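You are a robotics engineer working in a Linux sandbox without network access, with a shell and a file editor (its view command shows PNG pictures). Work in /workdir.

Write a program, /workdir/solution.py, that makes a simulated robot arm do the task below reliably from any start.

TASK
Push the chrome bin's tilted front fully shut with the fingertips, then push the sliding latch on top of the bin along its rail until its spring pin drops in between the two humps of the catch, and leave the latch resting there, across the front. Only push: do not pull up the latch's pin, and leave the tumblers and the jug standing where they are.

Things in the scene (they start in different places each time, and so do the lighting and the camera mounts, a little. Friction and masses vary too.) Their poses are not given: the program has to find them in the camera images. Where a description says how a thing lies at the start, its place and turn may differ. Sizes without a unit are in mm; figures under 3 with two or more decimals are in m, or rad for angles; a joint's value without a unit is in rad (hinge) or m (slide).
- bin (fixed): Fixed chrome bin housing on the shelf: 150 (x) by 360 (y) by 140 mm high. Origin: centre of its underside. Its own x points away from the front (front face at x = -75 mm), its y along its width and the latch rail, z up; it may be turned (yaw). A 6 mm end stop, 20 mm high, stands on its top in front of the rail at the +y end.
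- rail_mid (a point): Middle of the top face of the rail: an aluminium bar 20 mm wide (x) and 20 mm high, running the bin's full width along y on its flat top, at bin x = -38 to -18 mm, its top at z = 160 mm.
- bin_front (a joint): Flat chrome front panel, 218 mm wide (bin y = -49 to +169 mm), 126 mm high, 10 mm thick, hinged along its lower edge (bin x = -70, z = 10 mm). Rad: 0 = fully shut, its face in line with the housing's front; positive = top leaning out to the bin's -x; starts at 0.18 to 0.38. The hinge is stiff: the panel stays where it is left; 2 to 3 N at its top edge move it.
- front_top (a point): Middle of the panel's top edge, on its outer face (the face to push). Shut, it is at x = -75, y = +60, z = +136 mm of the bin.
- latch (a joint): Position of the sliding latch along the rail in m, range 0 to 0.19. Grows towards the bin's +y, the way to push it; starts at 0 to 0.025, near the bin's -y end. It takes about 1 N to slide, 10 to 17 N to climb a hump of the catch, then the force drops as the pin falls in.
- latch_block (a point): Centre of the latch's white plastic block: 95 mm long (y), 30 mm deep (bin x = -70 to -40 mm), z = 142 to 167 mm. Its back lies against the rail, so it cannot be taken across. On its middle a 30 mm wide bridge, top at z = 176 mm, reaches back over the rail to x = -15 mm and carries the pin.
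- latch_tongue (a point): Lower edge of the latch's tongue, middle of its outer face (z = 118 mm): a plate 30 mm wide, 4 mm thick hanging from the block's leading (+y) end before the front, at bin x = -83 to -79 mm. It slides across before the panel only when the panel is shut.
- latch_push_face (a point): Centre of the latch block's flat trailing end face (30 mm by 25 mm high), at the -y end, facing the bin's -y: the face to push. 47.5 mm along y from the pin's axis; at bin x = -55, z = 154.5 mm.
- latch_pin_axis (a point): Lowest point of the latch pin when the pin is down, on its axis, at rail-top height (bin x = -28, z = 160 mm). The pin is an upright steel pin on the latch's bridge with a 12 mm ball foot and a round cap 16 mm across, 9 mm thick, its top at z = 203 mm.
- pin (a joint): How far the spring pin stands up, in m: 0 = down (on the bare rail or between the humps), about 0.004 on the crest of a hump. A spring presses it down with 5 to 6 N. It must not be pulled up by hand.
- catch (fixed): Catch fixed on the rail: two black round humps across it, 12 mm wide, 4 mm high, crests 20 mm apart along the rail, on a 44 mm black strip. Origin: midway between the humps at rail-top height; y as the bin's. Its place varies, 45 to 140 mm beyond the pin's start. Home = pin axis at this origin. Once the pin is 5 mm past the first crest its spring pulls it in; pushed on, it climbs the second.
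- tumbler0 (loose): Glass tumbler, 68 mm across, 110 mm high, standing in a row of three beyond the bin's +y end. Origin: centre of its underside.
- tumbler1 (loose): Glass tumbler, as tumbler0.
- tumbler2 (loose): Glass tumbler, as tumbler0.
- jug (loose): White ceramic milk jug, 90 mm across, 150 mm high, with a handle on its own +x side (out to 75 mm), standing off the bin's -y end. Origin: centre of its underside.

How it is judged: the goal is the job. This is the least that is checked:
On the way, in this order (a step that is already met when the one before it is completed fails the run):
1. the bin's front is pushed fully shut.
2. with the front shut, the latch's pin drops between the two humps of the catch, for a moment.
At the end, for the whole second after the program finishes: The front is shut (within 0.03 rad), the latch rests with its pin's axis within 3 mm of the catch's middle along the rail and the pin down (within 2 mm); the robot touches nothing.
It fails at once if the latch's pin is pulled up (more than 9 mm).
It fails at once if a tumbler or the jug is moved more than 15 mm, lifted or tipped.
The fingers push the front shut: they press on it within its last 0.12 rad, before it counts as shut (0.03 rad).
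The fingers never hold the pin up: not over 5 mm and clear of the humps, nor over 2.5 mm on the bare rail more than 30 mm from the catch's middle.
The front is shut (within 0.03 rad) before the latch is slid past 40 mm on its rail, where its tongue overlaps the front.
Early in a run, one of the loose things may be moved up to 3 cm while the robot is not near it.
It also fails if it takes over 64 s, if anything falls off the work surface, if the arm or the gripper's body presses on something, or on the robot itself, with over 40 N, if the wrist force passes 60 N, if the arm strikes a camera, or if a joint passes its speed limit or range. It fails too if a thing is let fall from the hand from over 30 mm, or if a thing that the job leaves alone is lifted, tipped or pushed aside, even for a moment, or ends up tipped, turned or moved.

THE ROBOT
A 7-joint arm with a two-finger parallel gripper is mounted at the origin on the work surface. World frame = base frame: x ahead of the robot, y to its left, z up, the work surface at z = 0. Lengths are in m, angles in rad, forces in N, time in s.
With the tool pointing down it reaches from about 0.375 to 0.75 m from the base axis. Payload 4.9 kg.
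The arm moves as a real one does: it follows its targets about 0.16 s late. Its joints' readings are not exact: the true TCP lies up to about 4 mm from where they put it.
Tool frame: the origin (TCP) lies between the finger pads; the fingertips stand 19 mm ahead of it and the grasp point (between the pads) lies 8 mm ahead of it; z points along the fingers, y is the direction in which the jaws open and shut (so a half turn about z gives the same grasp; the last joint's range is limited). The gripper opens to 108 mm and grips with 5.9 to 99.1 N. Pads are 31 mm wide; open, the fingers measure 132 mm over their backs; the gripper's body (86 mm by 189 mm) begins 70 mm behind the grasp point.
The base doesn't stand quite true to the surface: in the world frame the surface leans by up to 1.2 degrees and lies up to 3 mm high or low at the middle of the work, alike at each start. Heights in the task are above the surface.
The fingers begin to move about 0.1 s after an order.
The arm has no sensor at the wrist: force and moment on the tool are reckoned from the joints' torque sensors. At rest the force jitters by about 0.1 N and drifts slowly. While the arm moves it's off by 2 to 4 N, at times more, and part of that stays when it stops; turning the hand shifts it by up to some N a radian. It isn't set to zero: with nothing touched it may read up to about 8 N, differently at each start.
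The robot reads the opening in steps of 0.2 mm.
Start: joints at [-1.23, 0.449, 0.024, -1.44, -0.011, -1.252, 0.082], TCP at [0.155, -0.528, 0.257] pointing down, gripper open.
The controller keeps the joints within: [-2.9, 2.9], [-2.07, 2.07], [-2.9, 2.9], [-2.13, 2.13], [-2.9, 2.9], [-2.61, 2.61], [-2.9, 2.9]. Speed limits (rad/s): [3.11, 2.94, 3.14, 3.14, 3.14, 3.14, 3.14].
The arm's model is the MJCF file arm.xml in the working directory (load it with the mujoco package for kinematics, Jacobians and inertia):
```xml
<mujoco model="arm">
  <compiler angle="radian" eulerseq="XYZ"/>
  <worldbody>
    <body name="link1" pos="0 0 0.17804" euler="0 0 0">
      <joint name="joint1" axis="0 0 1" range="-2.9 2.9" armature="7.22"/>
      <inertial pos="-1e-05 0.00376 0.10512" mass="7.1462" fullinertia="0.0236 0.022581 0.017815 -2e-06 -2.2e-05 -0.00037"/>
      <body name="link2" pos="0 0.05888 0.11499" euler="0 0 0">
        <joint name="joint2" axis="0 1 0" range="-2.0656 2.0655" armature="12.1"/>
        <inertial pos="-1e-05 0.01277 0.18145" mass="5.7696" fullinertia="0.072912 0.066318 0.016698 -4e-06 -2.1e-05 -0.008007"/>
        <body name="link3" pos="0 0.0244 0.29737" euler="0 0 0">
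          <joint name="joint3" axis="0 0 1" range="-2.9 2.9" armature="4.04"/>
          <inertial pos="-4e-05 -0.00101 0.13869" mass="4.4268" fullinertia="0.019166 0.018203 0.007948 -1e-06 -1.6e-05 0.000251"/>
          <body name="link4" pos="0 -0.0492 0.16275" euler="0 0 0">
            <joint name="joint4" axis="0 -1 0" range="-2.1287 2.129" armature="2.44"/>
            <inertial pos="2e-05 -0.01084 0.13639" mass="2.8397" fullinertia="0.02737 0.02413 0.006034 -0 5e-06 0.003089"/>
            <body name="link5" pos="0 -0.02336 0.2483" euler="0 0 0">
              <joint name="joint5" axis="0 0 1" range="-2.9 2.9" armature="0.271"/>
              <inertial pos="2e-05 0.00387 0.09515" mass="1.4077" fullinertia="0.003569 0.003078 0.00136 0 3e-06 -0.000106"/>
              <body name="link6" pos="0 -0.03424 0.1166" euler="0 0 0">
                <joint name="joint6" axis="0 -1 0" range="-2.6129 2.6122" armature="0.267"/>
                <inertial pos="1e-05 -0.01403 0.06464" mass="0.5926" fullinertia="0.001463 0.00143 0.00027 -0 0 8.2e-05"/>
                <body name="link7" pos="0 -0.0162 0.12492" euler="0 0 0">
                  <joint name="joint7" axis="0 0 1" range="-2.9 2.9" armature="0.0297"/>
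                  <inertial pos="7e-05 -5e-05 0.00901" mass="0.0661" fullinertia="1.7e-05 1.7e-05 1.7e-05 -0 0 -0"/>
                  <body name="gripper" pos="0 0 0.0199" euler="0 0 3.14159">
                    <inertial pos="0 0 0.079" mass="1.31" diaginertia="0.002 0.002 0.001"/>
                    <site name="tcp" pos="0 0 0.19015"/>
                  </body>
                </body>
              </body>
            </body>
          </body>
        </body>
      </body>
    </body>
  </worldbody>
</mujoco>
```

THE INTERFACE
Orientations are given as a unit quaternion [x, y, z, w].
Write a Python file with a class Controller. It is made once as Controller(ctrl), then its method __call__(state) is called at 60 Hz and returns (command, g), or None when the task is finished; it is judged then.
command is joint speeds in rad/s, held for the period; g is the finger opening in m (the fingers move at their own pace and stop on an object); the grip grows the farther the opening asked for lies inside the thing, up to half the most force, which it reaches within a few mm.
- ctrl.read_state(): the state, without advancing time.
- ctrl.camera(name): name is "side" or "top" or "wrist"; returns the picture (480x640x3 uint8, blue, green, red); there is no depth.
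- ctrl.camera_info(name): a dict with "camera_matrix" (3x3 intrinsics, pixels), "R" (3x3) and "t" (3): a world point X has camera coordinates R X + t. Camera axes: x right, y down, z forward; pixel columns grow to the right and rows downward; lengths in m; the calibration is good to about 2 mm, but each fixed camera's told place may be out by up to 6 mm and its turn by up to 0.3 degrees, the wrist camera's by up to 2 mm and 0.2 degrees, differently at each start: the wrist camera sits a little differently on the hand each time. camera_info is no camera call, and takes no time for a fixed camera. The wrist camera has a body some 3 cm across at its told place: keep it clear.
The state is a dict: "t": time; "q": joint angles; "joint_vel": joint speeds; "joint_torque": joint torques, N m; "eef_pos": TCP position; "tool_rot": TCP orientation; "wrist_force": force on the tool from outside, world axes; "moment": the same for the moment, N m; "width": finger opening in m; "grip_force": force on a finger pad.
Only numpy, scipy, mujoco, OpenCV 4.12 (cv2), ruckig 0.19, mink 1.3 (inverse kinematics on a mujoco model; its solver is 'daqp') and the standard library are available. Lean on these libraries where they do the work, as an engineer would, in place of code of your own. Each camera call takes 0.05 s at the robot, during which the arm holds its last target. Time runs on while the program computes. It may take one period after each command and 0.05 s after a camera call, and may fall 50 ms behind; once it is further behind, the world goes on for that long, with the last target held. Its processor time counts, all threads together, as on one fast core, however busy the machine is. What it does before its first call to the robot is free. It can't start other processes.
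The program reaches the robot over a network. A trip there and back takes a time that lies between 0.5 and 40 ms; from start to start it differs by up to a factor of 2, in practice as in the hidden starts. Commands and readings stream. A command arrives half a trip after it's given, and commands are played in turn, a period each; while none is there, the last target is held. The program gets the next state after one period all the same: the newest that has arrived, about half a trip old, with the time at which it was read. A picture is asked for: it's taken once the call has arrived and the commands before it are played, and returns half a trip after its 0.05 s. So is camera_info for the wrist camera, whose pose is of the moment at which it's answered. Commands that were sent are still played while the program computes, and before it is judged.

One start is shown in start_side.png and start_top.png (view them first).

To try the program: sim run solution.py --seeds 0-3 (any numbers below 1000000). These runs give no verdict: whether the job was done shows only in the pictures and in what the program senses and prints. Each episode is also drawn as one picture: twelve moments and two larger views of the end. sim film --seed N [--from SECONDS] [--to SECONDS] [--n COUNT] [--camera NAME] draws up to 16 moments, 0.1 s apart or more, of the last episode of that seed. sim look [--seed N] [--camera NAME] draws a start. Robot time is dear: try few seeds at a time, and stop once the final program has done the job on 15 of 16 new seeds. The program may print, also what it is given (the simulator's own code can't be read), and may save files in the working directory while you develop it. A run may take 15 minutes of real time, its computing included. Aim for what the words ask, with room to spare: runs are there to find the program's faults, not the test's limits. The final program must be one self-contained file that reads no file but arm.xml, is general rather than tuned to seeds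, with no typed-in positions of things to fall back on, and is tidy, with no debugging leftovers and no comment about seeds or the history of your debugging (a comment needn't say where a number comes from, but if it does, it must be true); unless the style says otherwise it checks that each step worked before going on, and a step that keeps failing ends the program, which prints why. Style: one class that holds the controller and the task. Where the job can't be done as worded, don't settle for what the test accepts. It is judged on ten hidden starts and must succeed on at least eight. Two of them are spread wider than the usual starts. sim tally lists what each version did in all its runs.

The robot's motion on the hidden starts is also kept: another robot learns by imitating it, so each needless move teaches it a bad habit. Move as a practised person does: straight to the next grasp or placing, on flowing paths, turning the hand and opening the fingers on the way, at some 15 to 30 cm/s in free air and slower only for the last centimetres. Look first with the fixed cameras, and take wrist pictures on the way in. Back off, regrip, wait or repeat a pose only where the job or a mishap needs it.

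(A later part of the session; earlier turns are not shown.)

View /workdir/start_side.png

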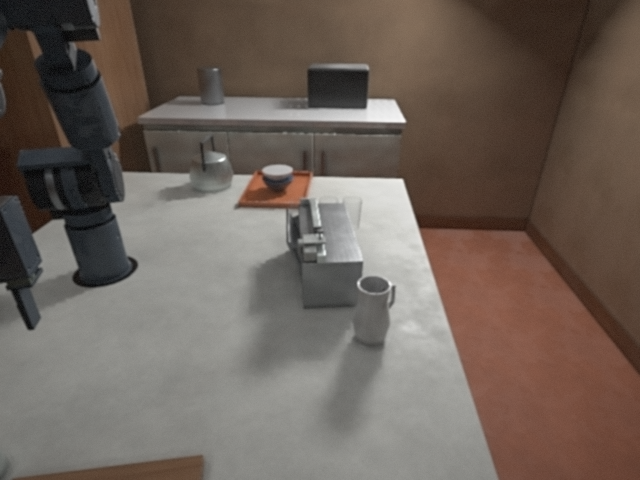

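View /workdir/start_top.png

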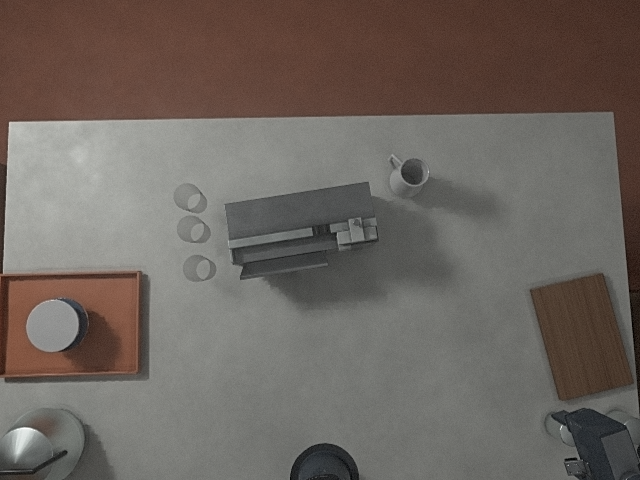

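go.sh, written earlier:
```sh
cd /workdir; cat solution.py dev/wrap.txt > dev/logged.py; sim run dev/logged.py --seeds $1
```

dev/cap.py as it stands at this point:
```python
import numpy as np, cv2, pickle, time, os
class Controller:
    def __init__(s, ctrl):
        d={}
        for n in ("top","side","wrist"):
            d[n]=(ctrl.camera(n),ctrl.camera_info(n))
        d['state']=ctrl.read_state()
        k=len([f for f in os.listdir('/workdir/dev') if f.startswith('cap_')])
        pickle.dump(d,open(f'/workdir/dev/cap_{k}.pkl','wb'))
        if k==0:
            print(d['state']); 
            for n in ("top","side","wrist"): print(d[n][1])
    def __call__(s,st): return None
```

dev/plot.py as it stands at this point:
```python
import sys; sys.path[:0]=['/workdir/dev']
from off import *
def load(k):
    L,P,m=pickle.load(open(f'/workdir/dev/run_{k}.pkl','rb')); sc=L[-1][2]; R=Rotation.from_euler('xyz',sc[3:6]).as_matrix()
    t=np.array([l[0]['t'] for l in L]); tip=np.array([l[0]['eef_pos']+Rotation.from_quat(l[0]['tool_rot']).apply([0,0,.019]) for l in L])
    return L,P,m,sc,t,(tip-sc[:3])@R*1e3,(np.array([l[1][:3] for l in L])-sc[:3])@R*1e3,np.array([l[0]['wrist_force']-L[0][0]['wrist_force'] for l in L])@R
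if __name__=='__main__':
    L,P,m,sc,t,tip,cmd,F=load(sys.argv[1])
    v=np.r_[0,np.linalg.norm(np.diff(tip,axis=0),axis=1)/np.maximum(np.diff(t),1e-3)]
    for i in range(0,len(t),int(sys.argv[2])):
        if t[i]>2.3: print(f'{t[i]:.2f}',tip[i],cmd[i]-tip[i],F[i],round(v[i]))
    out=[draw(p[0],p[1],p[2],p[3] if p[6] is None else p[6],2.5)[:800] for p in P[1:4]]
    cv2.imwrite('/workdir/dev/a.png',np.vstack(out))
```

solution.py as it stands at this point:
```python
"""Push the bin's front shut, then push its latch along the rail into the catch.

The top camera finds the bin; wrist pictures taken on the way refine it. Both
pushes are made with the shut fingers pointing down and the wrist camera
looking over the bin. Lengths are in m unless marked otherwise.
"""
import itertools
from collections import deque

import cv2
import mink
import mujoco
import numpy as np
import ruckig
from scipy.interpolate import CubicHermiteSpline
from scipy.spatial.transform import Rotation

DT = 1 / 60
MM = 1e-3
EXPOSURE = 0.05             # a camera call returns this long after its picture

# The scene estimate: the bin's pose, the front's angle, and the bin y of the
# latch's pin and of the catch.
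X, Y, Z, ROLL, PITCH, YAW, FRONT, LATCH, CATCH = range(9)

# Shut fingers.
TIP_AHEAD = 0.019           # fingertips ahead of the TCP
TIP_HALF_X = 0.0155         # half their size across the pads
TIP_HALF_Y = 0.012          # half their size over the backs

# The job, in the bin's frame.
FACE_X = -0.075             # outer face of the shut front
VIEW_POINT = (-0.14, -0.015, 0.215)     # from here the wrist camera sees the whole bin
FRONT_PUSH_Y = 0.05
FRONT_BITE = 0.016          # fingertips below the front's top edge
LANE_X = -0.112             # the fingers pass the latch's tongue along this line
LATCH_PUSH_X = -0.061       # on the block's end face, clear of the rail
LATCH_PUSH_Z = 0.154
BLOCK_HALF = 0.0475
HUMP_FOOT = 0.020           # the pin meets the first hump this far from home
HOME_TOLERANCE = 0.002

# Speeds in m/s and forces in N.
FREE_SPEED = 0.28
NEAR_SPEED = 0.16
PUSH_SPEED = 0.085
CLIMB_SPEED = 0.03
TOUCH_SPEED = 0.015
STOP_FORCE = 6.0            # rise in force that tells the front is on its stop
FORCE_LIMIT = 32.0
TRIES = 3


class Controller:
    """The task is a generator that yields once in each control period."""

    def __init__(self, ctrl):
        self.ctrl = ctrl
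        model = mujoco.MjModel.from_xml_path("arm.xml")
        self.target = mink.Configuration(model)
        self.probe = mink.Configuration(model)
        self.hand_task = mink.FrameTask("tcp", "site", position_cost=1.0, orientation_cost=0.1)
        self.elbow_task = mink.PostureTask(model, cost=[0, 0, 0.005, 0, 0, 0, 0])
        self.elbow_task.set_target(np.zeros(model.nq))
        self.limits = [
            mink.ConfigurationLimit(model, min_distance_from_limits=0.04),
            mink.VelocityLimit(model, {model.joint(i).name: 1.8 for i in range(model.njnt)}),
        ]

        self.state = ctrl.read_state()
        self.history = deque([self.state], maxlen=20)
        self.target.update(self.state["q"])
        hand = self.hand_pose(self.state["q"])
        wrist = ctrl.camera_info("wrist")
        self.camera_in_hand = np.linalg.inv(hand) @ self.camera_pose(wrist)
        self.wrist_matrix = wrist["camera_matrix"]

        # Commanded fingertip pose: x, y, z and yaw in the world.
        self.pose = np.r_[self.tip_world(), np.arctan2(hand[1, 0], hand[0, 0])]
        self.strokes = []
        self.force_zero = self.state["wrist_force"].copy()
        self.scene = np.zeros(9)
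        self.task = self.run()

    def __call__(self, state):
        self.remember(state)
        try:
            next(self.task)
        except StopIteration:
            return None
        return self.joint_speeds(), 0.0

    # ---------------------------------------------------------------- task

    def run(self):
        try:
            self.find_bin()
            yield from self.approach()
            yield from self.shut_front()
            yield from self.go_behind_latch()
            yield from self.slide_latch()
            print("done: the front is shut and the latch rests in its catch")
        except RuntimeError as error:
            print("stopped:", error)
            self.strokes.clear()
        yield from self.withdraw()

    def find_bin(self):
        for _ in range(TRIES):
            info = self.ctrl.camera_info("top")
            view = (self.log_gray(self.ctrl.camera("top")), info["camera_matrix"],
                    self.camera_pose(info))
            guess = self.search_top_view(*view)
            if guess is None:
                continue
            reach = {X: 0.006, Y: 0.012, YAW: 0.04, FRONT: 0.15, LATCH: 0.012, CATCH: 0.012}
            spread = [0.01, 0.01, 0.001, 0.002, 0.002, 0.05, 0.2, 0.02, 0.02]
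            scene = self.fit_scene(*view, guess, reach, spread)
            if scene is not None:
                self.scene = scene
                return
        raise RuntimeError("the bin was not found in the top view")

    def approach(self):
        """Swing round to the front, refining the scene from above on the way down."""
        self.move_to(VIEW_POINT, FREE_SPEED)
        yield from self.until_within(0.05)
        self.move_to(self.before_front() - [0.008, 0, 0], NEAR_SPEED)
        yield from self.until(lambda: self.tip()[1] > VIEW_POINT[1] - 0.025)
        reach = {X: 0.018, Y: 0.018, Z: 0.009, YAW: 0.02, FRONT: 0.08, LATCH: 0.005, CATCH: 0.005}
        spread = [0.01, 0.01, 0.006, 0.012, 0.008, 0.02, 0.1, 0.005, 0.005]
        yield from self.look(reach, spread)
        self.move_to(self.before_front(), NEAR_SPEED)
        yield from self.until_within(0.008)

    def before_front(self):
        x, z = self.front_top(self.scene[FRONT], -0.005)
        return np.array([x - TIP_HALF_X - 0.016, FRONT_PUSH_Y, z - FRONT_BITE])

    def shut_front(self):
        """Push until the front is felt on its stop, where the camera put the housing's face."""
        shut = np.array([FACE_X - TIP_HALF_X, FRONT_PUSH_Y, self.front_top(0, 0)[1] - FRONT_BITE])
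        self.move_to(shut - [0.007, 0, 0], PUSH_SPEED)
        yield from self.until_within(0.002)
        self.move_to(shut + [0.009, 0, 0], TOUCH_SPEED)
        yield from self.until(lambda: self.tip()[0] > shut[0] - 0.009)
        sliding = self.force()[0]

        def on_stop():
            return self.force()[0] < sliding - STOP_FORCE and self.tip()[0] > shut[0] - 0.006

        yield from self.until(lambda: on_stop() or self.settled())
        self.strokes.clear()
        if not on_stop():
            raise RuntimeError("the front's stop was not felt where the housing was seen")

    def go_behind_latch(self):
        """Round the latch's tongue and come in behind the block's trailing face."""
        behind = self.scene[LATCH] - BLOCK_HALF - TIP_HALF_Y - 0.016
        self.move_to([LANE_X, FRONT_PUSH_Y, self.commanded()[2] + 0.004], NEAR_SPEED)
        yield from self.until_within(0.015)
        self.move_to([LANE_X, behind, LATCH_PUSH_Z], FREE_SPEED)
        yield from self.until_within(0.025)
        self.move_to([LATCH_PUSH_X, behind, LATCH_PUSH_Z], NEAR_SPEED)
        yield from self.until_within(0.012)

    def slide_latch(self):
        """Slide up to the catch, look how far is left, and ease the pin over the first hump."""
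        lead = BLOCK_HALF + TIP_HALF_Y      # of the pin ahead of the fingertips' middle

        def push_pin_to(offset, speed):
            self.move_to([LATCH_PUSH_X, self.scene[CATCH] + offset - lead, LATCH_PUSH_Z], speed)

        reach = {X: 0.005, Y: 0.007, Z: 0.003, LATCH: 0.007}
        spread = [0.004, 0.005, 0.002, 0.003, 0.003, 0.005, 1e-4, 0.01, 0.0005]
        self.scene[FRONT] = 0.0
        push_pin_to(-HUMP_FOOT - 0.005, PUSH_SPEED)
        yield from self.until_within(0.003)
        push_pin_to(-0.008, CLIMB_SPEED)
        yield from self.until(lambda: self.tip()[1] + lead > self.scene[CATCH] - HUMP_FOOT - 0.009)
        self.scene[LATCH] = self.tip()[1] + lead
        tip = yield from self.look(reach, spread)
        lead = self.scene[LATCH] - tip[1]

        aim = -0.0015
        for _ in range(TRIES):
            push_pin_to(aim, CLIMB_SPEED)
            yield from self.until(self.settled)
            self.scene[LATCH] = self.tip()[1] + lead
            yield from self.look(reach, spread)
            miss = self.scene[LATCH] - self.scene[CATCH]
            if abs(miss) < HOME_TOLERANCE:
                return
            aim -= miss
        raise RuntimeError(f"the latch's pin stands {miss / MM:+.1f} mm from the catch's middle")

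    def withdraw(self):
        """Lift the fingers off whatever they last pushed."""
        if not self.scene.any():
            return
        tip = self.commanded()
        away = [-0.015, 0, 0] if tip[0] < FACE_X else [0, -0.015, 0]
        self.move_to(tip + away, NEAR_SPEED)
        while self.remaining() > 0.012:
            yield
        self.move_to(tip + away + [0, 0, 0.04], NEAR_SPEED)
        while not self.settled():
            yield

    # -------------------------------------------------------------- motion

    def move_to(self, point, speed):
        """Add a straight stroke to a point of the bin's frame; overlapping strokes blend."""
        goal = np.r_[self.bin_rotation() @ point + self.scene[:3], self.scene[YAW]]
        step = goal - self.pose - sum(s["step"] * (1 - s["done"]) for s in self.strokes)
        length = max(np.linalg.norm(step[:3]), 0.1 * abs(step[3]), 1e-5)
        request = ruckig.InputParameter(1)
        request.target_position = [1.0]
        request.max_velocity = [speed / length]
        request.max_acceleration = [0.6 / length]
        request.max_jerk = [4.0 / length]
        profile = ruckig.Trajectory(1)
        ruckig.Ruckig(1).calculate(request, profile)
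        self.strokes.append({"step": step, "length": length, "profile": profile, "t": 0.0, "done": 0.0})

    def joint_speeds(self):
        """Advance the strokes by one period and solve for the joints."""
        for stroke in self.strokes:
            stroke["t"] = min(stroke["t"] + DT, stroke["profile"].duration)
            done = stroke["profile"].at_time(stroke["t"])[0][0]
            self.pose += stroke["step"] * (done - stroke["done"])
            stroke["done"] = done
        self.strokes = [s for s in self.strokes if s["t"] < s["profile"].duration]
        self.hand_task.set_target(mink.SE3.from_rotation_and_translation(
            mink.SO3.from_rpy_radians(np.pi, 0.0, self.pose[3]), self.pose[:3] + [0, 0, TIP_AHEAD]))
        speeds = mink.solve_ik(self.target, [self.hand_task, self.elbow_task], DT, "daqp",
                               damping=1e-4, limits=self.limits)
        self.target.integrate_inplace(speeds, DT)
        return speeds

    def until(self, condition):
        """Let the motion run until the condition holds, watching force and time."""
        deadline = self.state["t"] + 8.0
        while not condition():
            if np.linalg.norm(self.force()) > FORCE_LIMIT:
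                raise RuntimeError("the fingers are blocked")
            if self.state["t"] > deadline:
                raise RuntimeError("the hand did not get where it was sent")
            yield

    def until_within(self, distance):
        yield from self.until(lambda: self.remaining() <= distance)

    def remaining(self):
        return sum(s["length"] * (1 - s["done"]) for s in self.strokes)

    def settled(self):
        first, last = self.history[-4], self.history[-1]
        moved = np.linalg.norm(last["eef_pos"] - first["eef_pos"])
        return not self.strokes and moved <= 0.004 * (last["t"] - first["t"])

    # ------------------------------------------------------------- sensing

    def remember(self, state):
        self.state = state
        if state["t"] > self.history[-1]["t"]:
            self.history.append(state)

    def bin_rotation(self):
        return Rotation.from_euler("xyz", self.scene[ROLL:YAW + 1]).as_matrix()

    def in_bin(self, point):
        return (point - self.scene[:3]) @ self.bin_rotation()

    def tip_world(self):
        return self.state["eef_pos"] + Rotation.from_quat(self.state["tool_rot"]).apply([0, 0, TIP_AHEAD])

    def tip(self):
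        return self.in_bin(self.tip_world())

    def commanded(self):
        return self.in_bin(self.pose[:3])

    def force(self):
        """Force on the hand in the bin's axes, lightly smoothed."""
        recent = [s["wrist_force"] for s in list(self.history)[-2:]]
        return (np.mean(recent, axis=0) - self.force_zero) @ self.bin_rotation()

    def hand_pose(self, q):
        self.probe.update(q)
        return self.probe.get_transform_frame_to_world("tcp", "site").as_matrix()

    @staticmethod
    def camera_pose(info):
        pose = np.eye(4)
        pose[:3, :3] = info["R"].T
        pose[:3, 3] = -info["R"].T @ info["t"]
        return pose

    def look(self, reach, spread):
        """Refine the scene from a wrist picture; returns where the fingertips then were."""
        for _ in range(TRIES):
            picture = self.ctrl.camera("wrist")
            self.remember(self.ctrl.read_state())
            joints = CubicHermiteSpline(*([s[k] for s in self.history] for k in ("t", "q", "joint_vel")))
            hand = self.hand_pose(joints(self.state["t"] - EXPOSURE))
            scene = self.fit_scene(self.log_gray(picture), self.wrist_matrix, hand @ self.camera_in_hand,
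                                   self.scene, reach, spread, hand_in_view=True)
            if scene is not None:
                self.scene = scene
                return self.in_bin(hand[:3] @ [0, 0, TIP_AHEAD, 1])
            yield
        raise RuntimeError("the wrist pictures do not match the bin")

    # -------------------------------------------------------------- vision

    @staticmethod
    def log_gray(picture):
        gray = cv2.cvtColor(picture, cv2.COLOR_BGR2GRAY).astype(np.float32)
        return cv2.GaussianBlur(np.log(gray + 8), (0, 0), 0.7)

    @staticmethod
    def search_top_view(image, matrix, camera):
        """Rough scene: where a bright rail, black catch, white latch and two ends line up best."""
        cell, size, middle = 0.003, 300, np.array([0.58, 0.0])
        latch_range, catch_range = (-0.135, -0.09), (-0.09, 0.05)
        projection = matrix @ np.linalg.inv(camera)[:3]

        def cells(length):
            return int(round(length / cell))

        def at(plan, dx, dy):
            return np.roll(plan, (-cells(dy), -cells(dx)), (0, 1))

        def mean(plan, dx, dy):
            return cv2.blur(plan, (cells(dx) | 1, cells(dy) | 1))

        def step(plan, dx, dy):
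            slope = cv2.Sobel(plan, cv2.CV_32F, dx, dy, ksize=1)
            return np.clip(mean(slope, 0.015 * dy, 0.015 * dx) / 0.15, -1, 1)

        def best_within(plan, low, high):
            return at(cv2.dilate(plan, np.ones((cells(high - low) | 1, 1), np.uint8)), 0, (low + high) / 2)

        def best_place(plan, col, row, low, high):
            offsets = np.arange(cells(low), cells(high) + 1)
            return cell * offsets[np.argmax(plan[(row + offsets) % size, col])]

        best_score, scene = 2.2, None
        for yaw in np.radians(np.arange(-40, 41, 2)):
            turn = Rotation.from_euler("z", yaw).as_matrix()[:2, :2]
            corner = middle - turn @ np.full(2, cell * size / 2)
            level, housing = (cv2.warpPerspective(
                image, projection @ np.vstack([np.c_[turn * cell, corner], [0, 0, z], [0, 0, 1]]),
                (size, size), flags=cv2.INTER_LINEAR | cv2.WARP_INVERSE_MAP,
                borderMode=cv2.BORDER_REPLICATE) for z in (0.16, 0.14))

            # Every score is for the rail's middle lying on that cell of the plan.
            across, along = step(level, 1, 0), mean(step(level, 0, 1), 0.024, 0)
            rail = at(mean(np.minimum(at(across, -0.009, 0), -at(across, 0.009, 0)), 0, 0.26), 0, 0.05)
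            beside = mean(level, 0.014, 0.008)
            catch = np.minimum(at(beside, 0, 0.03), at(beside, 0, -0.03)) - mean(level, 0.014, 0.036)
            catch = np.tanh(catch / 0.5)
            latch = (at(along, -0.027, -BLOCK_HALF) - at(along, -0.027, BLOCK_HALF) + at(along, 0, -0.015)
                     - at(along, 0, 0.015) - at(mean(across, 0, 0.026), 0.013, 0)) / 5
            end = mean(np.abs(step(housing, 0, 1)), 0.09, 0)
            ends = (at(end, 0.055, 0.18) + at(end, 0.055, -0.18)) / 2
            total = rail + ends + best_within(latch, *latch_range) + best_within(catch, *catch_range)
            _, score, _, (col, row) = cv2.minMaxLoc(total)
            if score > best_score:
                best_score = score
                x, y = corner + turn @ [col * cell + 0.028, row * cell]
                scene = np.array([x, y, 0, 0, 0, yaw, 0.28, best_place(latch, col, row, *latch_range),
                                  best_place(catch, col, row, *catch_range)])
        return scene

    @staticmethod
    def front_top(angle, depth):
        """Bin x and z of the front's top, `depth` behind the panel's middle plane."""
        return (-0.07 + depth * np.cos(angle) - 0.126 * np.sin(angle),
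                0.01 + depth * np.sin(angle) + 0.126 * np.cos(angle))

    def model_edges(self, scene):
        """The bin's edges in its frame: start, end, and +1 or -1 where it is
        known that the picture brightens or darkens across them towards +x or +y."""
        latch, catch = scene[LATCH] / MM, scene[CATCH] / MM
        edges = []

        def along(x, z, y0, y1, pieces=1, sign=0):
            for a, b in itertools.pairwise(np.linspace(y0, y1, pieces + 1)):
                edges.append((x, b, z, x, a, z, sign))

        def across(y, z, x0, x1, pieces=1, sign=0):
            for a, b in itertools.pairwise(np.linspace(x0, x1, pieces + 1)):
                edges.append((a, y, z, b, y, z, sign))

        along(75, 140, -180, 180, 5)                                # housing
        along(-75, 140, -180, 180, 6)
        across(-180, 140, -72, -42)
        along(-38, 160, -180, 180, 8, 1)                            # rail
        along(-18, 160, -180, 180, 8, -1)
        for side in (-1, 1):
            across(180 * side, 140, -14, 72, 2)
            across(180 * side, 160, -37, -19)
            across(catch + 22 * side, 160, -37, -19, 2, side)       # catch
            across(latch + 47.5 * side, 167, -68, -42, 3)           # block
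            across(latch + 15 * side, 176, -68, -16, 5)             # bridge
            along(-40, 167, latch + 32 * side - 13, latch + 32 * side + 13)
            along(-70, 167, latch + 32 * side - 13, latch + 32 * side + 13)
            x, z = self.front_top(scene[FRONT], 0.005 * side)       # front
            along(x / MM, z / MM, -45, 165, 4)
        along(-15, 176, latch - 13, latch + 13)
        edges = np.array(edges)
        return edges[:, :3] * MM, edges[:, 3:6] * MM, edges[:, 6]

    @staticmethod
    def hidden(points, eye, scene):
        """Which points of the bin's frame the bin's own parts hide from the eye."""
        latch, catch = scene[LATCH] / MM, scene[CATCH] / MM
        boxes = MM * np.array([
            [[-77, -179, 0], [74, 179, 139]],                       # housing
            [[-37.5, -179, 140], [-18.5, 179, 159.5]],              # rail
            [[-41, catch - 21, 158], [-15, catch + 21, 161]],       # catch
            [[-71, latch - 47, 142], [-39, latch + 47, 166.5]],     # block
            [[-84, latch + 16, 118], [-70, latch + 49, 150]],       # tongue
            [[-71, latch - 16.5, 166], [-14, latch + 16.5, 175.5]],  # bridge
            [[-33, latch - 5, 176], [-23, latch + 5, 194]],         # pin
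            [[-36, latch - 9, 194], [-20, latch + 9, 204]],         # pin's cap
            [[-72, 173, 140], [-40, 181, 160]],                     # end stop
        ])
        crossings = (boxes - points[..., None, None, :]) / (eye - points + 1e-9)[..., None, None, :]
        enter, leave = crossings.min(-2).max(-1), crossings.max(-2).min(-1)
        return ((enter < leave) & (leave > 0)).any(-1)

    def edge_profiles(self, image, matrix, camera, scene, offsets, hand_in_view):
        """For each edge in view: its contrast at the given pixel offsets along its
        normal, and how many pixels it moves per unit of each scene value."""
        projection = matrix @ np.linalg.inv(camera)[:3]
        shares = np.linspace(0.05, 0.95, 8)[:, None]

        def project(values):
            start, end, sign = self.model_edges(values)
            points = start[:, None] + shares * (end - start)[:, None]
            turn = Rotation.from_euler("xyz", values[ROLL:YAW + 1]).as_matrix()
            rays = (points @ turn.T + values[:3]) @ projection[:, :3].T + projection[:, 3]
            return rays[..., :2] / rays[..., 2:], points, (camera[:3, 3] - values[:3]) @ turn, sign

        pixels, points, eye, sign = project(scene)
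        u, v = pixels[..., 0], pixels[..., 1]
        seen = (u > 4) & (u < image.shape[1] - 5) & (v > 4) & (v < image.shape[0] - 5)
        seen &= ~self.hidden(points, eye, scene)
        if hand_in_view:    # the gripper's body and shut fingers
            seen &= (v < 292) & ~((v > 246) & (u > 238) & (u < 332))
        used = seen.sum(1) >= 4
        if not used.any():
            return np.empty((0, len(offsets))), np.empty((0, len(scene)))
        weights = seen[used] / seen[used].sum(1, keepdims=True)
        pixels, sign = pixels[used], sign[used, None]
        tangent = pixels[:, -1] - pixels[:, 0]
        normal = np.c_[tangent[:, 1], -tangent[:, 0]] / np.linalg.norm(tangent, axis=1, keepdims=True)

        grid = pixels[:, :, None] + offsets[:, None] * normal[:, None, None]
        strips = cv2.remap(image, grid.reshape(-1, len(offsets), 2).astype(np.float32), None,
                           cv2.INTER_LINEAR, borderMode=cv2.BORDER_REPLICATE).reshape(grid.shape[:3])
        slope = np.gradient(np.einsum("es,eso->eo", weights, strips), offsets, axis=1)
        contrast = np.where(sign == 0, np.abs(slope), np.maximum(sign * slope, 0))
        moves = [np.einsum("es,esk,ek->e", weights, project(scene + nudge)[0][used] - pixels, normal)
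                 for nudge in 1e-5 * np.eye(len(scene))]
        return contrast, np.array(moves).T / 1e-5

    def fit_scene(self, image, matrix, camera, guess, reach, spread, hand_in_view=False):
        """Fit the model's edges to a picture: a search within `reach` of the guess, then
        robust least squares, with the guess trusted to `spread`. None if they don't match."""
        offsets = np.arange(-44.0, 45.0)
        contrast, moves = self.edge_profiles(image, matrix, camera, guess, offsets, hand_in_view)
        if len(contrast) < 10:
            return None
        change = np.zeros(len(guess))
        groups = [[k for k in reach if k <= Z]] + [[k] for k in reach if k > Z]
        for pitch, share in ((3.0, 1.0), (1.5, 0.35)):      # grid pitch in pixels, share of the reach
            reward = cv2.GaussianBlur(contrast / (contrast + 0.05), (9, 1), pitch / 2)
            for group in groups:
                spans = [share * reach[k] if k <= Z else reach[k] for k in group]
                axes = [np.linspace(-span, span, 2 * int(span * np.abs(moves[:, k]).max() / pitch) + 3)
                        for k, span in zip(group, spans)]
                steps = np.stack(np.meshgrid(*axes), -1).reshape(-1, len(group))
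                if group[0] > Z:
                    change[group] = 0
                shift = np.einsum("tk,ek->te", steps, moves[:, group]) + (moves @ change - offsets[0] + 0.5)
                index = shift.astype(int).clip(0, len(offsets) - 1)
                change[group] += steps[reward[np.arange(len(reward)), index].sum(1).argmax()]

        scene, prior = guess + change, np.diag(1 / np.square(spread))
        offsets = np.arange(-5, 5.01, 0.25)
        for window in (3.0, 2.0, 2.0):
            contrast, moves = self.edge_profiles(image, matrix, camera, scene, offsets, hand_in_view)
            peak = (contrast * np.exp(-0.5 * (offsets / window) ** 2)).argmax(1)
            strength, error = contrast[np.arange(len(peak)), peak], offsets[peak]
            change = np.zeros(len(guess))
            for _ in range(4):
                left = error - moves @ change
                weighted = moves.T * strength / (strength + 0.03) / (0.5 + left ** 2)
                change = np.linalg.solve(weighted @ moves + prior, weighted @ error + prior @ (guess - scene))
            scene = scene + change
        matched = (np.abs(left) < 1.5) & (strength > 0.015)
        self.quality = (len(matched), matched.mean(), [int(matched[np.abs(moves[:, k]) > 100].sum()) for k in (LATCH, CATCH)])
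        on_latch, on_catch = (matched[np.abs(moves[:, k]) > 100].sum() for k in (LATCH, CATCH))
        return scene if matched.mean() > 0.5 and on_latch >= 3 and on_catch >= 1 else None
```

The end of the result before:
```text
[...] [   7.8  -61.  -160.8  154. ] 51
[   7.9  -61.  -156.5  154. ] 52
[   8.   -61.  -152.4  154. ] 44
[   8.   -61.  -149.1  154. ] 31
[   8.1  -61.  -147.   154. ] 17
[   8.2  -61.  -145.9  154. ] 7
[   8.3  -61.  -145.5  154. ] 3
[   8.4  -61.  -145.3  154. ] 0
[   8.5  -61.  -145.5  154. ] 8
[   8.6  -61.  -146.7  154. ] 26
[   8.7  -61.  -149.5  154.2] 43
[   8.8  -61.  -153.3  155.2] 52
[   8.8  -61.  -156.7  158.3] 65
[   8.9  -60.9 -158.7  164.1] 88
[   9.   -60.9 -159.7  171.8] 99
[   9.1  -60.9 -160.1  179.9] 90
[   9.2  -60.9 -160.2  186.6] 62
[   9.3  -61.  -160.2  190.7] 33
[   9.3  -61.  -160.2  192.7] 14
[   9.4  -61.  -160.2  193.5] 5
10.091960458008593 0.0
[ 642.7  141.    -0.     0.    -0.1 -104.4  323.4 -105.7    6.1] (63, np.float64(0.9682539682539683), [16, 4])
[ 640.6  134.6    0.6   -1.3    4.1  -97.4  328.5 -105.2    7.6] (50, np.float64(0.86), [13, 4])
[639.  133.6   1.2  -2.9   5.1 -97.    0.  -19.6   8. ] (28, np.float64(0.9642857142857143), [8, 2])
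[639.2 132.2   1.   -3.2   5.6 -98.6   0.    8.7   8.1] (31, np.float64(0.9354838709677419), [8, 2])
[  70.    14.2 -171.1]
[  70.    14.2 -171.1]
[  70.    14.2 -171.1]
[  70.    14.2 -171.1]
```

```bash
cd /workdir; python - <<'E'
s=open('solution.py').read()
def rep(a,b):
    global s
    assert s.count(a)==1,a
    s=s.replace(a,b)
rep('''        self.move_to(VIEW_POINT, FREE_SPEED)
''','''        heading = VIEW_POINT - self.tip()
        heading /= np.linalg.norm(heading)
        self.move_to(VIEW_POINT, FREE_SPEED)
''')
rep("self.tip()[1] > VIEW_POINT[1] - 0.025","(VIEW_POINT - self.tip()) @ heading < 0.028")
rep("VIEW_POINT = (-0.14, -0.015, 0.215)     #","VIEW_POINT = np.array([-0.14, -0.015, 0.215])   #")
open('solution.py','w').write(s)
E
python dev/mock.py | grep -v done | head -15 | cut -c1-20,60-; sh dev/go.sh 4-7
cat > dev/sum.py <<'E'
import sys; sys.path[:0]=['/workdir/dev']
from plot import *
out=[]
for k in sys.argv[1:]:
    L,P,m,sc,t,tip,cmd,F=load(k)
    i=np.searchsorted(t,m[0]); fr=slice(i-20,i+20)
    sl=(tip[:,0]>-70)&(t>m[0]); y=tip[sl,1]+59.5-sc[8]*1e3; f=-F[sl,1]; base=np.median(f[(y>-35)&(y<-24)][:40]); on=y[np.argmax((f>base+4)&(y>-30))]
    print(k,f'T={t[-1]:.1f} stop x={tip[i,0]:.1f} Ffront={-F[fr,0].min():.1f} hump onset={on:.1f} peak={f.max()-base:.1f} ymax={y.max():.1f} miss={(sc[7]-sc[8])*1e3:.1f} travel={(sc[8]-P[1][6][7])*1e3:.0f} z={tip[sl,2][y<-15][-1]:.1f} pics={len(P)}')
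    out.append(np.hstack([draw(p[0],p[1],p[2],p[3] if p[6] is None else p[6],1)[:320] for p in (P[1],P[2],P[-1])]))
cv2.imwrite('/workdir/dev/a.png',np.vstack(out))
E
python dev/sum.py 1 2 3 4
```

View /workdir/dev/a.png

```text
[ 490. -200.  330.] tongue=13 block=14 [183.  46.] [402.  20.]
[ 490. -200. -330.]  tongue=13 block=14 [176.  68.] [393.  54.]
[490.   0.   0.] t=1ngue=13 block=14 [178.  60.] [397.  46.]
[490. 220. 330.] t=1ngue=13 block=14 [185.  50.] [405.  37.]
[ 490.  220. -330.]  tongue=13 block=14 [186.  75.] [402.  68.]
[ 550. -200.  330.]  tongue=13 block=14 [186.  40.] [407.  15.]
[ 550. -200. -330.]  tongue=13 block=14 [178.  62.] [395.  49.]
[550.   0.   0.] t=1ngue=13 block=14 [179.  55.] [397.  42.]
[550. 220. 330.] t=1ngue=13 block=14 [186.  46.] [406.  33.]
[ 550.  220. -330.]  tongue=13 block=14 [182.  72.] [399.  66.]
[ 760. -200.  330.]  tongue=11 block=10 [202.  31.] [424.  13.]
[ 760. -200. -330.]  tongue=13 block=14 [186.  48.] [406.  39.]
[760.   0.   0.] t=1ngue=13 block=14 [188.  44.] [408.  33.]
[760. 220. 330.] t=1ngue=13 block=14 [192.  37.] [414.  25.]
[ 760.  220. -330.]  tongue=13 block=14 [183.  62.] [402.  56.]
seed 4: ran (11.06 s, 0.12 s of it while the program computed)
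  peaks (forces smoothed over 0.04 s; joint_speed as a share of its limit): {'wrist_N': 17.69, 'joint_speed': 0.22}
  printed:
    fit t=0.01 [ 592.7  -41.    -0.3   -0.     0.  -189.3  283.  -116.   -33.5] (63, np.float64(0.9682539682539683), [16, 4]) 0.020s
    fit t=2.73 [ 597.5  -43.3    0.6   -7.7    0.8 -178.6  285.2 -116.8  -34.1] (46, np.float64(0.8043478260869565), [12, 4]) 0.022s
    front stop at [-91.4  50.  120.1] [-4.9 -0.3  5.9]
    fit t=7.88 [ 596.6  -42.8   -1.2   -8.6    1.4 -181.2    0.   -61.9  -33.8] (25, np.float64(0.92), [8, 2]) 0.020s
    fit t=8.70 [ 597.   -43.7   -2.3   -7.2    2.6 -178.7    0.   -33.5  -33.7] (28, np.float64(0.8571428571428571), [8, 2]) 0.019s
    done: the front is shut and the latch rests in its catch
    log 1
seed 5: ran (11.17 s, 0.14 s of it while the program computed)
  peaks (forces smoothed over 0.04 s; joint_speed as a share of its limit): {'wrist_N': 17.44, 'joint_speed': 0.19}
  printed:
    fit t=0.01 [ 708.5  -39.7   -0.3    0.     0.1  -98.6  312.6 -106.8  -32.8] (63, np.float64(0.9841269841269841), [16, 4]) 0.020s
    fit t=2.96 [ 712.2  -43.6   -0.8   -4.7    0.2  -89.4  311.1 -107.5  -33.3] (48, np.float64(0.8958333333333334), [13, 4]) 0.025s
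    front stop at [-92.6  49.7 120. ] [-8.7 -2.7  3.8]
    fit t=7.96 [711.1 -43.3  -1.6  -5.6   1.1 -90.2   0.  -61.8 -32.8] (25, np.float64(0.88), [8, 2]) 0.018s
    fit t=8.77 [711.7 -44.2  -2.5  -5.1   2.1 -88.8   0.  -32.6 -32.6] (28, np.float64(0.8928571428571429), [8, 2]) 0.019s
    done: the front is shut and the latch rests in its catch
    log 2
seed 6: ran (11.37 s, 0.13 s of it while the program computed)
  peaks (forces smoothed over 0.04 s; joint_speed as a share of its limit): {'wrist_N': 18.54, 'joint_speed': 0.23}
  printed:
    fit t=0.01 [ 552.9  -23.9   -0.1    0.     0.1  -51.4  336.6 -116.9  -16.8] (62, np.float64(1.0), [16, 4]) 0.020s
    fit t=2.66 [ 554.9  -24.2    4.9    2.6    1.6  -49.4  339.6 -115.5  -15.8] (48, np.float64(0.8958333333333334), [12, 4]) 0.025s
    front stop at [-90.6  50.  120.1] [-12.1  -2.2   5.8]
    fit t=8.18 [554.1 -24.6   4.1   2.7   3.4 -48.5   0.  -43.5 -15.5] (26, np.float64(0.8846153846153846), [6, 2]) 0.020s
    fit t=9.01 [554.  -25.5   3.4   1.    4.9 -48.8   0.  -15.8 -15.1] (31, np.float64(0.9032258064516129), [8, 2]) 0.020s
    done: the front is shut and the latch rests in its catch
    log 3
seed 7: ran (11.88 s, 0.15 s of it while the program computed)
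  peaks (forces smoothed over 0.04 s; joint_speed as a share of its limit): {'wrist_N': 17.48, 'joint_speed': 0.23}
  printed:
    fit t=0.01 [ 634.9   92.3   -0.2   -0.1    0.1 -119.   193.7 -116.2    1.9] (65, np.float64(1.0), [16, 4]) 0.024s
    fit t=3.21 [ 637.8   93.     3.    -1.1    2.7 -114.4  192.9 -116.2    1.3] (50, np.float64(0.9), [14, 4]) 0.026s
    front stop at [-90.9  49.8 120. ] [-10.7   0.6   6.4]
    fit t=8.68 [ 637.1   92.4    2.2   -1.2    4.7 -114.9    0.   -25.     1.7] (28, np.float64(0.9285714285714286), [6, 2]) 0.018s
    fit t=9.53 [ 637.    91.8    1.2   -1.9    6.1 -110.6    0.     1.5    2. ] (31, np.float64(1.0), [8, 2]) 0.023s
    done: the front is shut and the latch rests in its catch
    log 4
seed 4 drawn, picture: /workdir/pics/film_8_4.png
seed 5 drawn, picture: /workdir/pics/film_8_5.png
seed 6 drawn, picture: /workdir/pics/film_8_6.png
seed 7 drawn, picture: /workdir/pics/film_8_7.png
4 run
1 T=9.8 stop x=-91.2 Ffront=10.8 hump onset=-19.0 peak=19.6 ymax=-0.9 miss=0.2 travel=83 z=195.0 pics=4
2 T=9.9 stop x=-92.3 Ffront=14.7 hump onset=-17.8 peak=19.1 ymax=0.0 miss=0.0 travel=75 z=195.0 pics=4
3 T=10.1 stop x=-90.1 Ffront=18.9 hump onset=-17.8 peak=22.5 ymax=-0.5 miss=-0.7 travel=100 z=194.3 pics=4
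4 T=10.6 stop x=-90.4 Ffront=17.3 hump onset=-19.0 peak=18.3 ymax=-1.6 miss=-0.6 travel=118 z=194.6 pics=4
```

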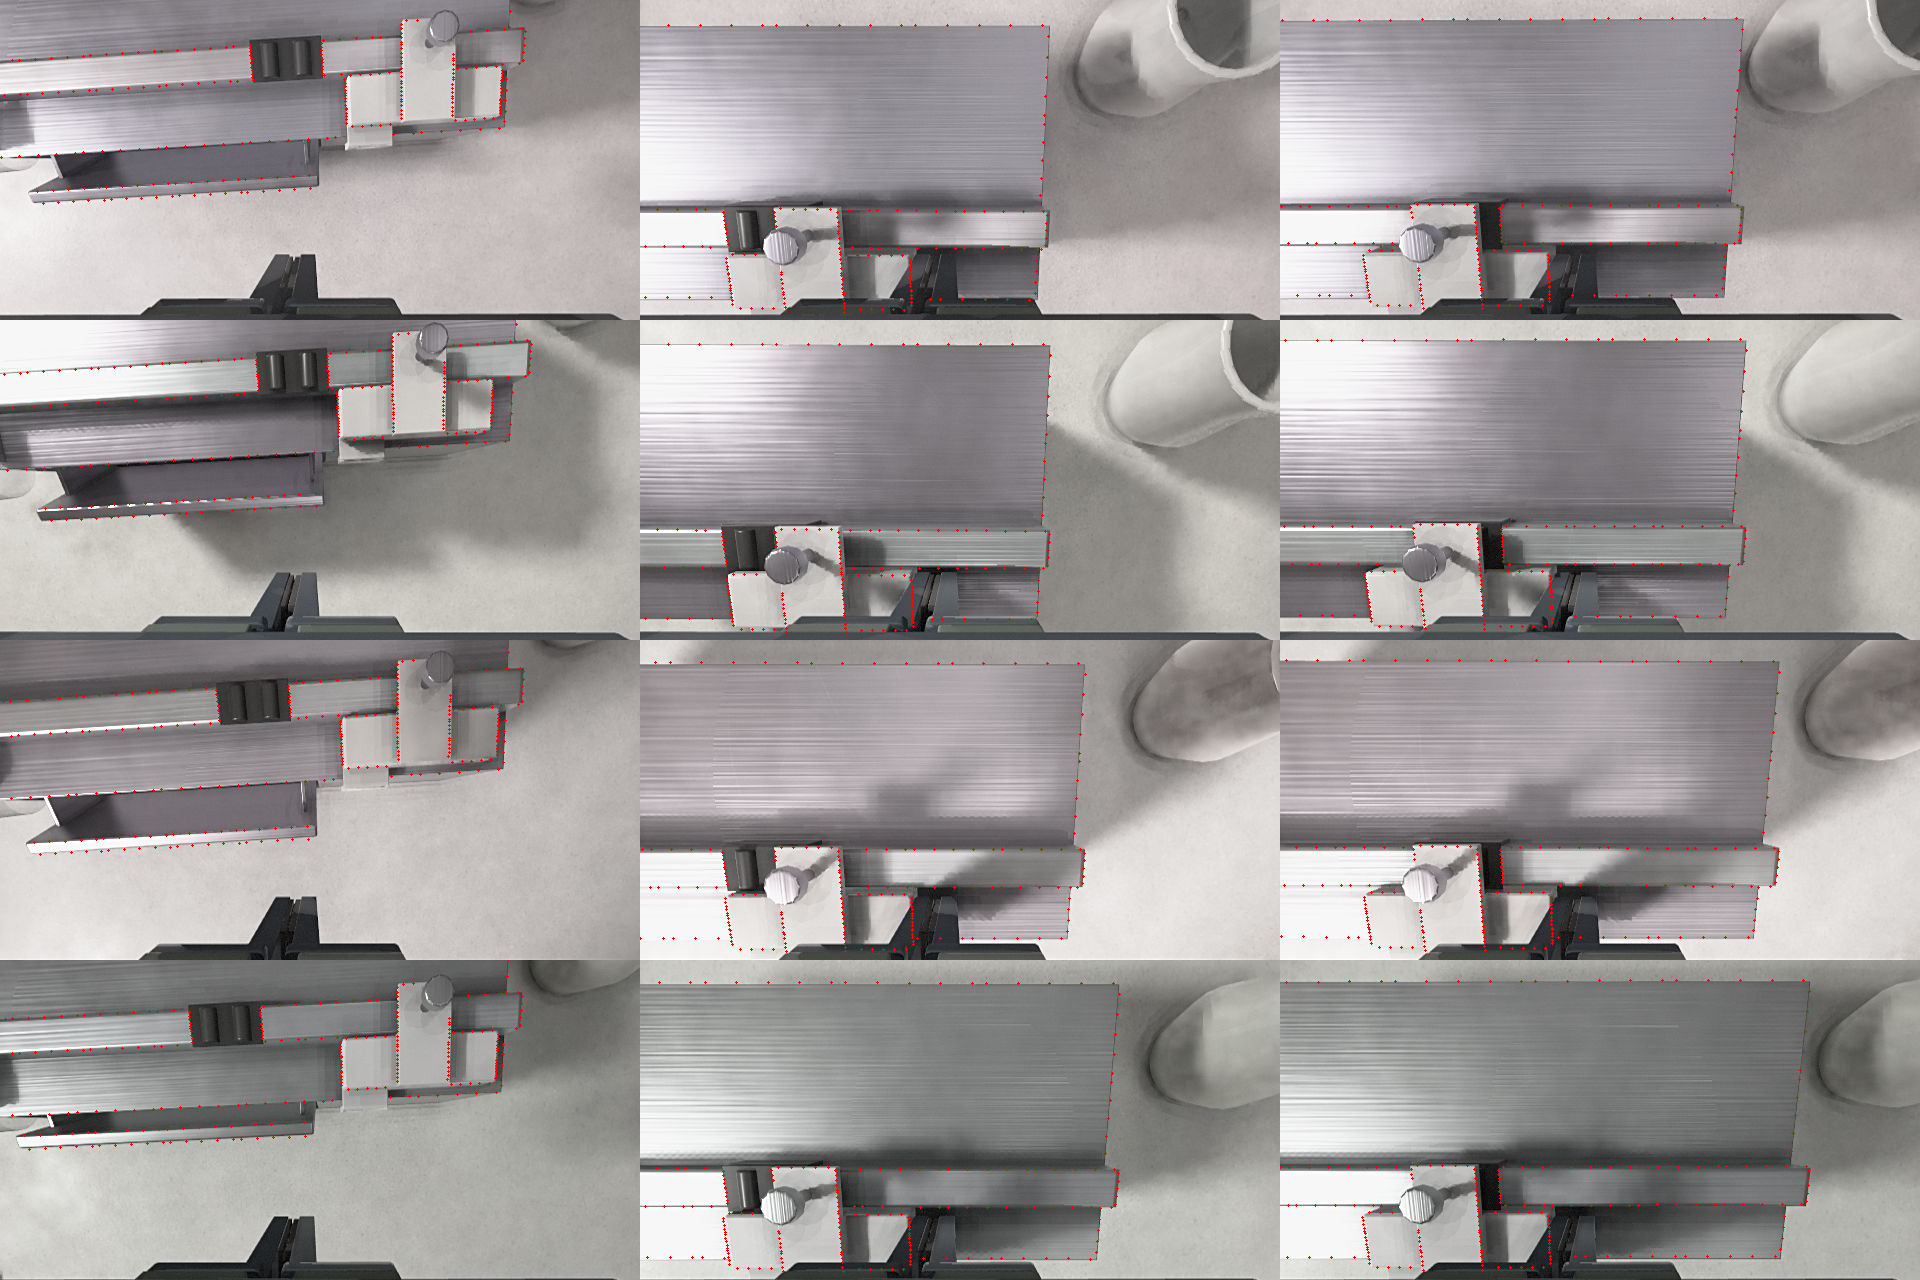

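View /workdir/pics/film_8_6.png

```bash
cd /workdir; cat > dev/stress.py <<'E'
import sys; sys.path[:0]=['/workdir/dev']
from plot import *
rng=np.random.default_rng(0)
for k in sys.argv[1:]:
    L,P,*_=load(k)
    for j,p in enumerate(P[1:4]):
        im=C.log_gray(p[0]); ref=p[6]
        amp=np.array([14,14,7,10,10,15,70,3,3] if j==0 else [3,4,2.5,4,4,6,0,4,.7])*1e-3
        E=[];fail=0
        pt=lambda s,i:Rotation.from_euler('xyz',s[3:6]).apply([-.028,s[i],.16])+s[:3]
        for _ in range(40):
            r=C.fit_scene(im,p[1],p[2],ref+amp*rng.uniform(-1,1,9),*p[4],**p[5])
            if r is None: fail+=1; continue
            E.append(np.r_[pt(r,8)-pt(ref,8),pt(r,7)-pt(ref,7),(r[7]-r[8])-(ref[7]-ref[8]),r[6]-ref[6]])
        print(k,j,'fail',fail,'max',np.abs(E).max(0)*1e3)
E
python dev/stress.py 1 2 3 4; python dev/plot.py 3 3 | awk '$1>3.6 && $1<5.4'
```

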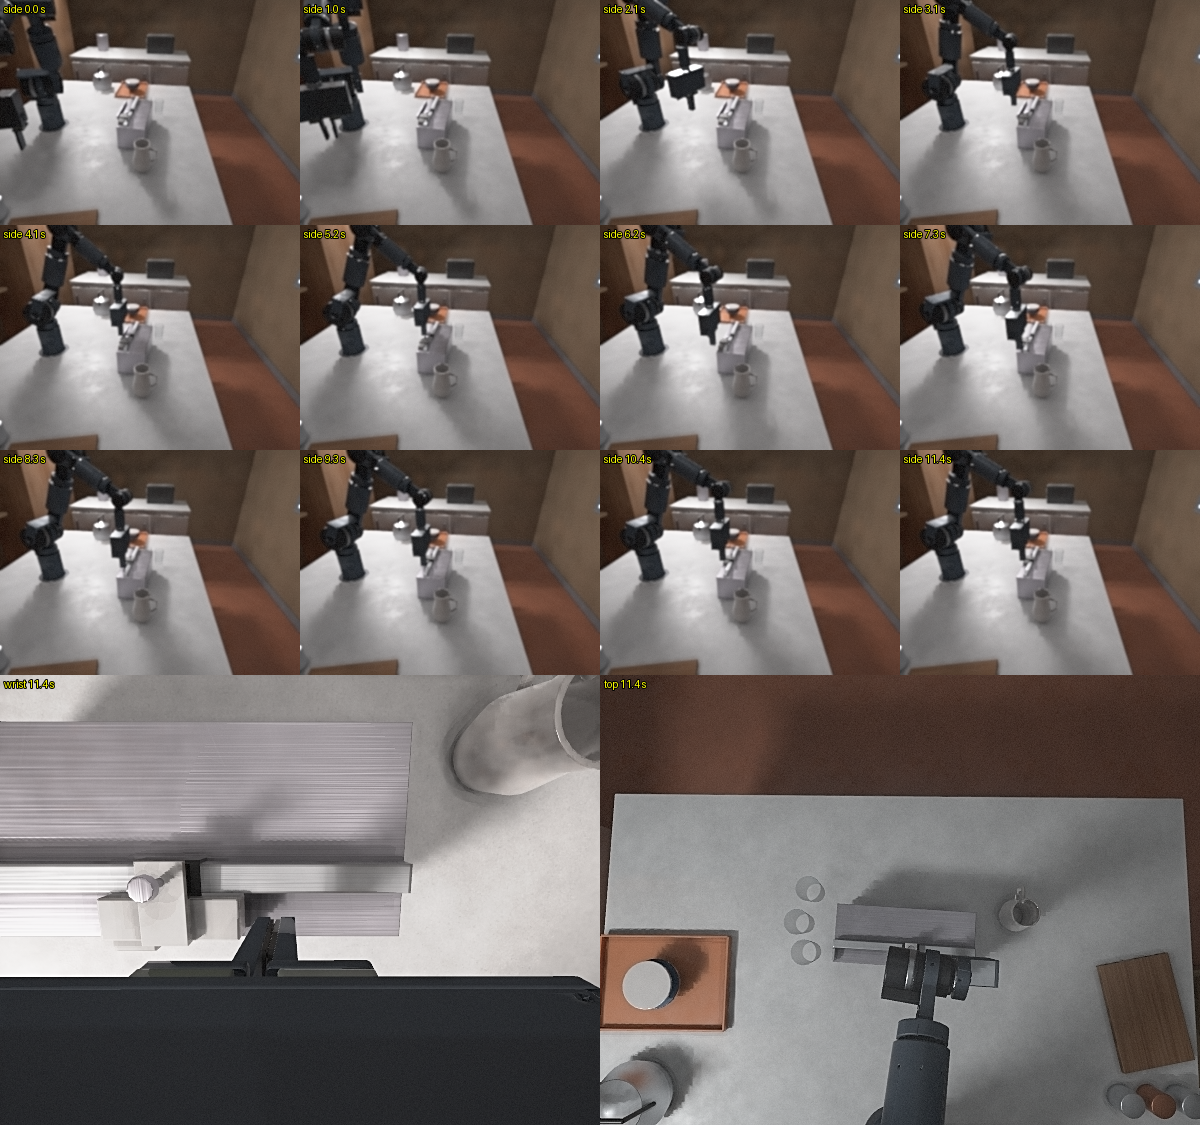

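```text
1 0 fail 0 max [ 2.5 13.8  4.3  0.6  2.6  5.  13.4  6.7]
1 1 fail 6 max [0.3 0.6 0.8 0.6 0.3 0.8 0.5 0. ]
1 2 fail 0 max [0.3 0.4 1.2 0.4 0.5 1.2 0.4 0. ]
2 0 fail 0 max [0.5 4.4 1.6 0.5 0.2 1.  4.1 8. ]
2 1 fail 6 max [1.  2.  2.  0.8 0.7 2.1 1.5 0. ]
2 2 fail 0 max [0.4 0.3 0.9 0.4 0.4 0.9 0.2 0. ]
3 0 fail 0 max [0.2 6.4 1.9 0.2 0.2 1.9 6.2 7.9]
3 1 fail 2 max [0.9 0.7 1.  0.8 0.3 0.9 0.4 0. ]
3 2 fail 0 max [0.2 0.3 1.  0.2 0.4 1.  0.2 0. ]
4 0 fail 0 max [ 1.5 14.1  3.   0.2  0.5  1.8 13.6  5.1]
4 1 fail 3 max [0.2 0.6 0.9 0.2 0.4 0.9 0.7 0. ]
4 2 fail 2 max [0.3 0.4 1.  0.3 0.3 1.  0.6 0. ]
3.61 [-147.    49.4  114.9] [ 8.1  1.7 -1. ] [-3.2 -1.9  0.2] 45
3.66 [-146.1   50.2  113.8] [11.3  1.   0.8] [-4.6 -2.1 -0.4] 31
3.71 [-143.6   50.7  113.7] [13.   0.5  1.7] [-5.  -1.2 -0.6] 64
3.76 [-139.9   51.1  114.2] [13.5  0.1  1.9] [-5.1 -1.7 -0.1] 80
3.81 [-135.8   51.2  115. ] [13.6  0.   1.9] [-4.2 -1.6 -0.5] 85
3.86 [-131.7   51.   115.6] [13.6  0.1  2. ] [-4.7 -1.3 -1.5] 83
3.91 [-128.4   50.8  116.2] [14.5  0.4  2.2] [-9.8  0.9  2.7] 60
3.96 [-124.8   50.7  116.7] [15.1  0.4  2.4] [-9.   0.1  2.3] 78
4.01 [-120.6   50.8  117.4] [15.   0.4  2.5] [-9.  -0.9  2.5] 89
4.06 [-116.1   50.8  118.1] [14.2  0.4  2.4] [-8.  -1.1  3.7] 92
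4.11 [-111.6   50.8  118.8] [12.5  0.3  2.1] [-7.6 -1.8  3.3] 89
4.16 [-107.4   50.8  119.5] [9.8 0.4 1.7] [-7.  -2.7  2.9] 84
4.21 [-103.7   50.8  120.1] [7.  0.4 1.3] [-5.9 -3.1  1.8] 70
4.26 [-100.8   50.8  120.4] [4.8 0.3 0.9] [-6.  -3.4  0.5] 52
4.31 [-98.9  51.  120.6] [3.7 0.1 0.8] [-6.  -3.2  0.2] 33
4.36 [-97.6  51.1 120.7] [3.1 0.  0.6] [-6.  -2.6 -1. ] 23
4.41 [-96.7  51.1 120.9] [2.9 0.  0.5] [-5.9 -1.8 -2.5] 19
4.46 [-95.8  51.1 121. ] [2.8 0.  0.3] [-6.  -2.1 -2.8] 18
4.51 [-95.   51.2 121.2] [ 2.7 -0.   0.2] [-5.8 -2.5 -2.7] 16
4.56 [-94.1  51.2 121.3] [ 2.7 -0.   0. ] [-5.8 -2.3 -2.5] 17
4.61 [-93.3  51.2 121.4] [ 2.6 -0.  -0. ] [-6.3 -3.1 -2. ] 16
4.66 [-92.6  51.2 121.4] [ 2.6 -0.  -0.1] [-6.5 -3.6 -2. ] 14
4.71 [-91.8  51.2 121.5] [ 2.6 -0.  -0.1] [-6.8 -3.5 -1.4] 16
4.76 [-91.1  51.2 121.5] [ 2.6 -0.  -0.1] [-7.2 -3.8 -0.6] 17
4.81 [-90.3  51.2 121.5] [ 2.6 -0.  -0.1] [-7.2 -3.6 -0.5] 16
4.86 [-90.2  51.2 121.5] [ 3.2 -0.  -0.1] [-11.4  -2.4   5. ] 1
4.91 [-90.1  51.1 121.5] [ 3.1 -0.  -0.1] [-14.6  -1.7   7.9] 1
4.96 [-90.1  51.1 121.5] [ 2.5  0.  -0. ] [-17.1  -1.5  10.6] 1
5.01 [-90.1  51.1 121.5] [0.9 0.  0.2] [-18.8  -1.4  13.1] 1
5.06 [-90.1  51.1 121.5] [-1.9  0.   0.7] [-18.1  -0.7  12. ] 1
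5.11 [-90.1  51.1 121.5] [-5.7  0.   1.3] [-15.2  -0.3   9.8] 2
5.16 [-90.2  51.1 121.5] [-9.8 -0.   1.9] [-8.4 -1.7  2.4] 3
5.21 [-90.7  51.2 121.7] [-13.3  -0.4   2.5] [-3.8 -1.9 -0.5] 21
5.26 [-93.6  51.  122.1] [-14.   -1.5   2.8] [-3.5 -1.7 -0.3] 72
5.31 [-97.8  50.8 122.7] [-12.2  -3.7   2.9] [-4.4 -0.9 -0.3] 88
5.36 [-101.9   50.5  123.6] [-9.3 -7.3  2.6] [-5.   0.   0.3] 84
```

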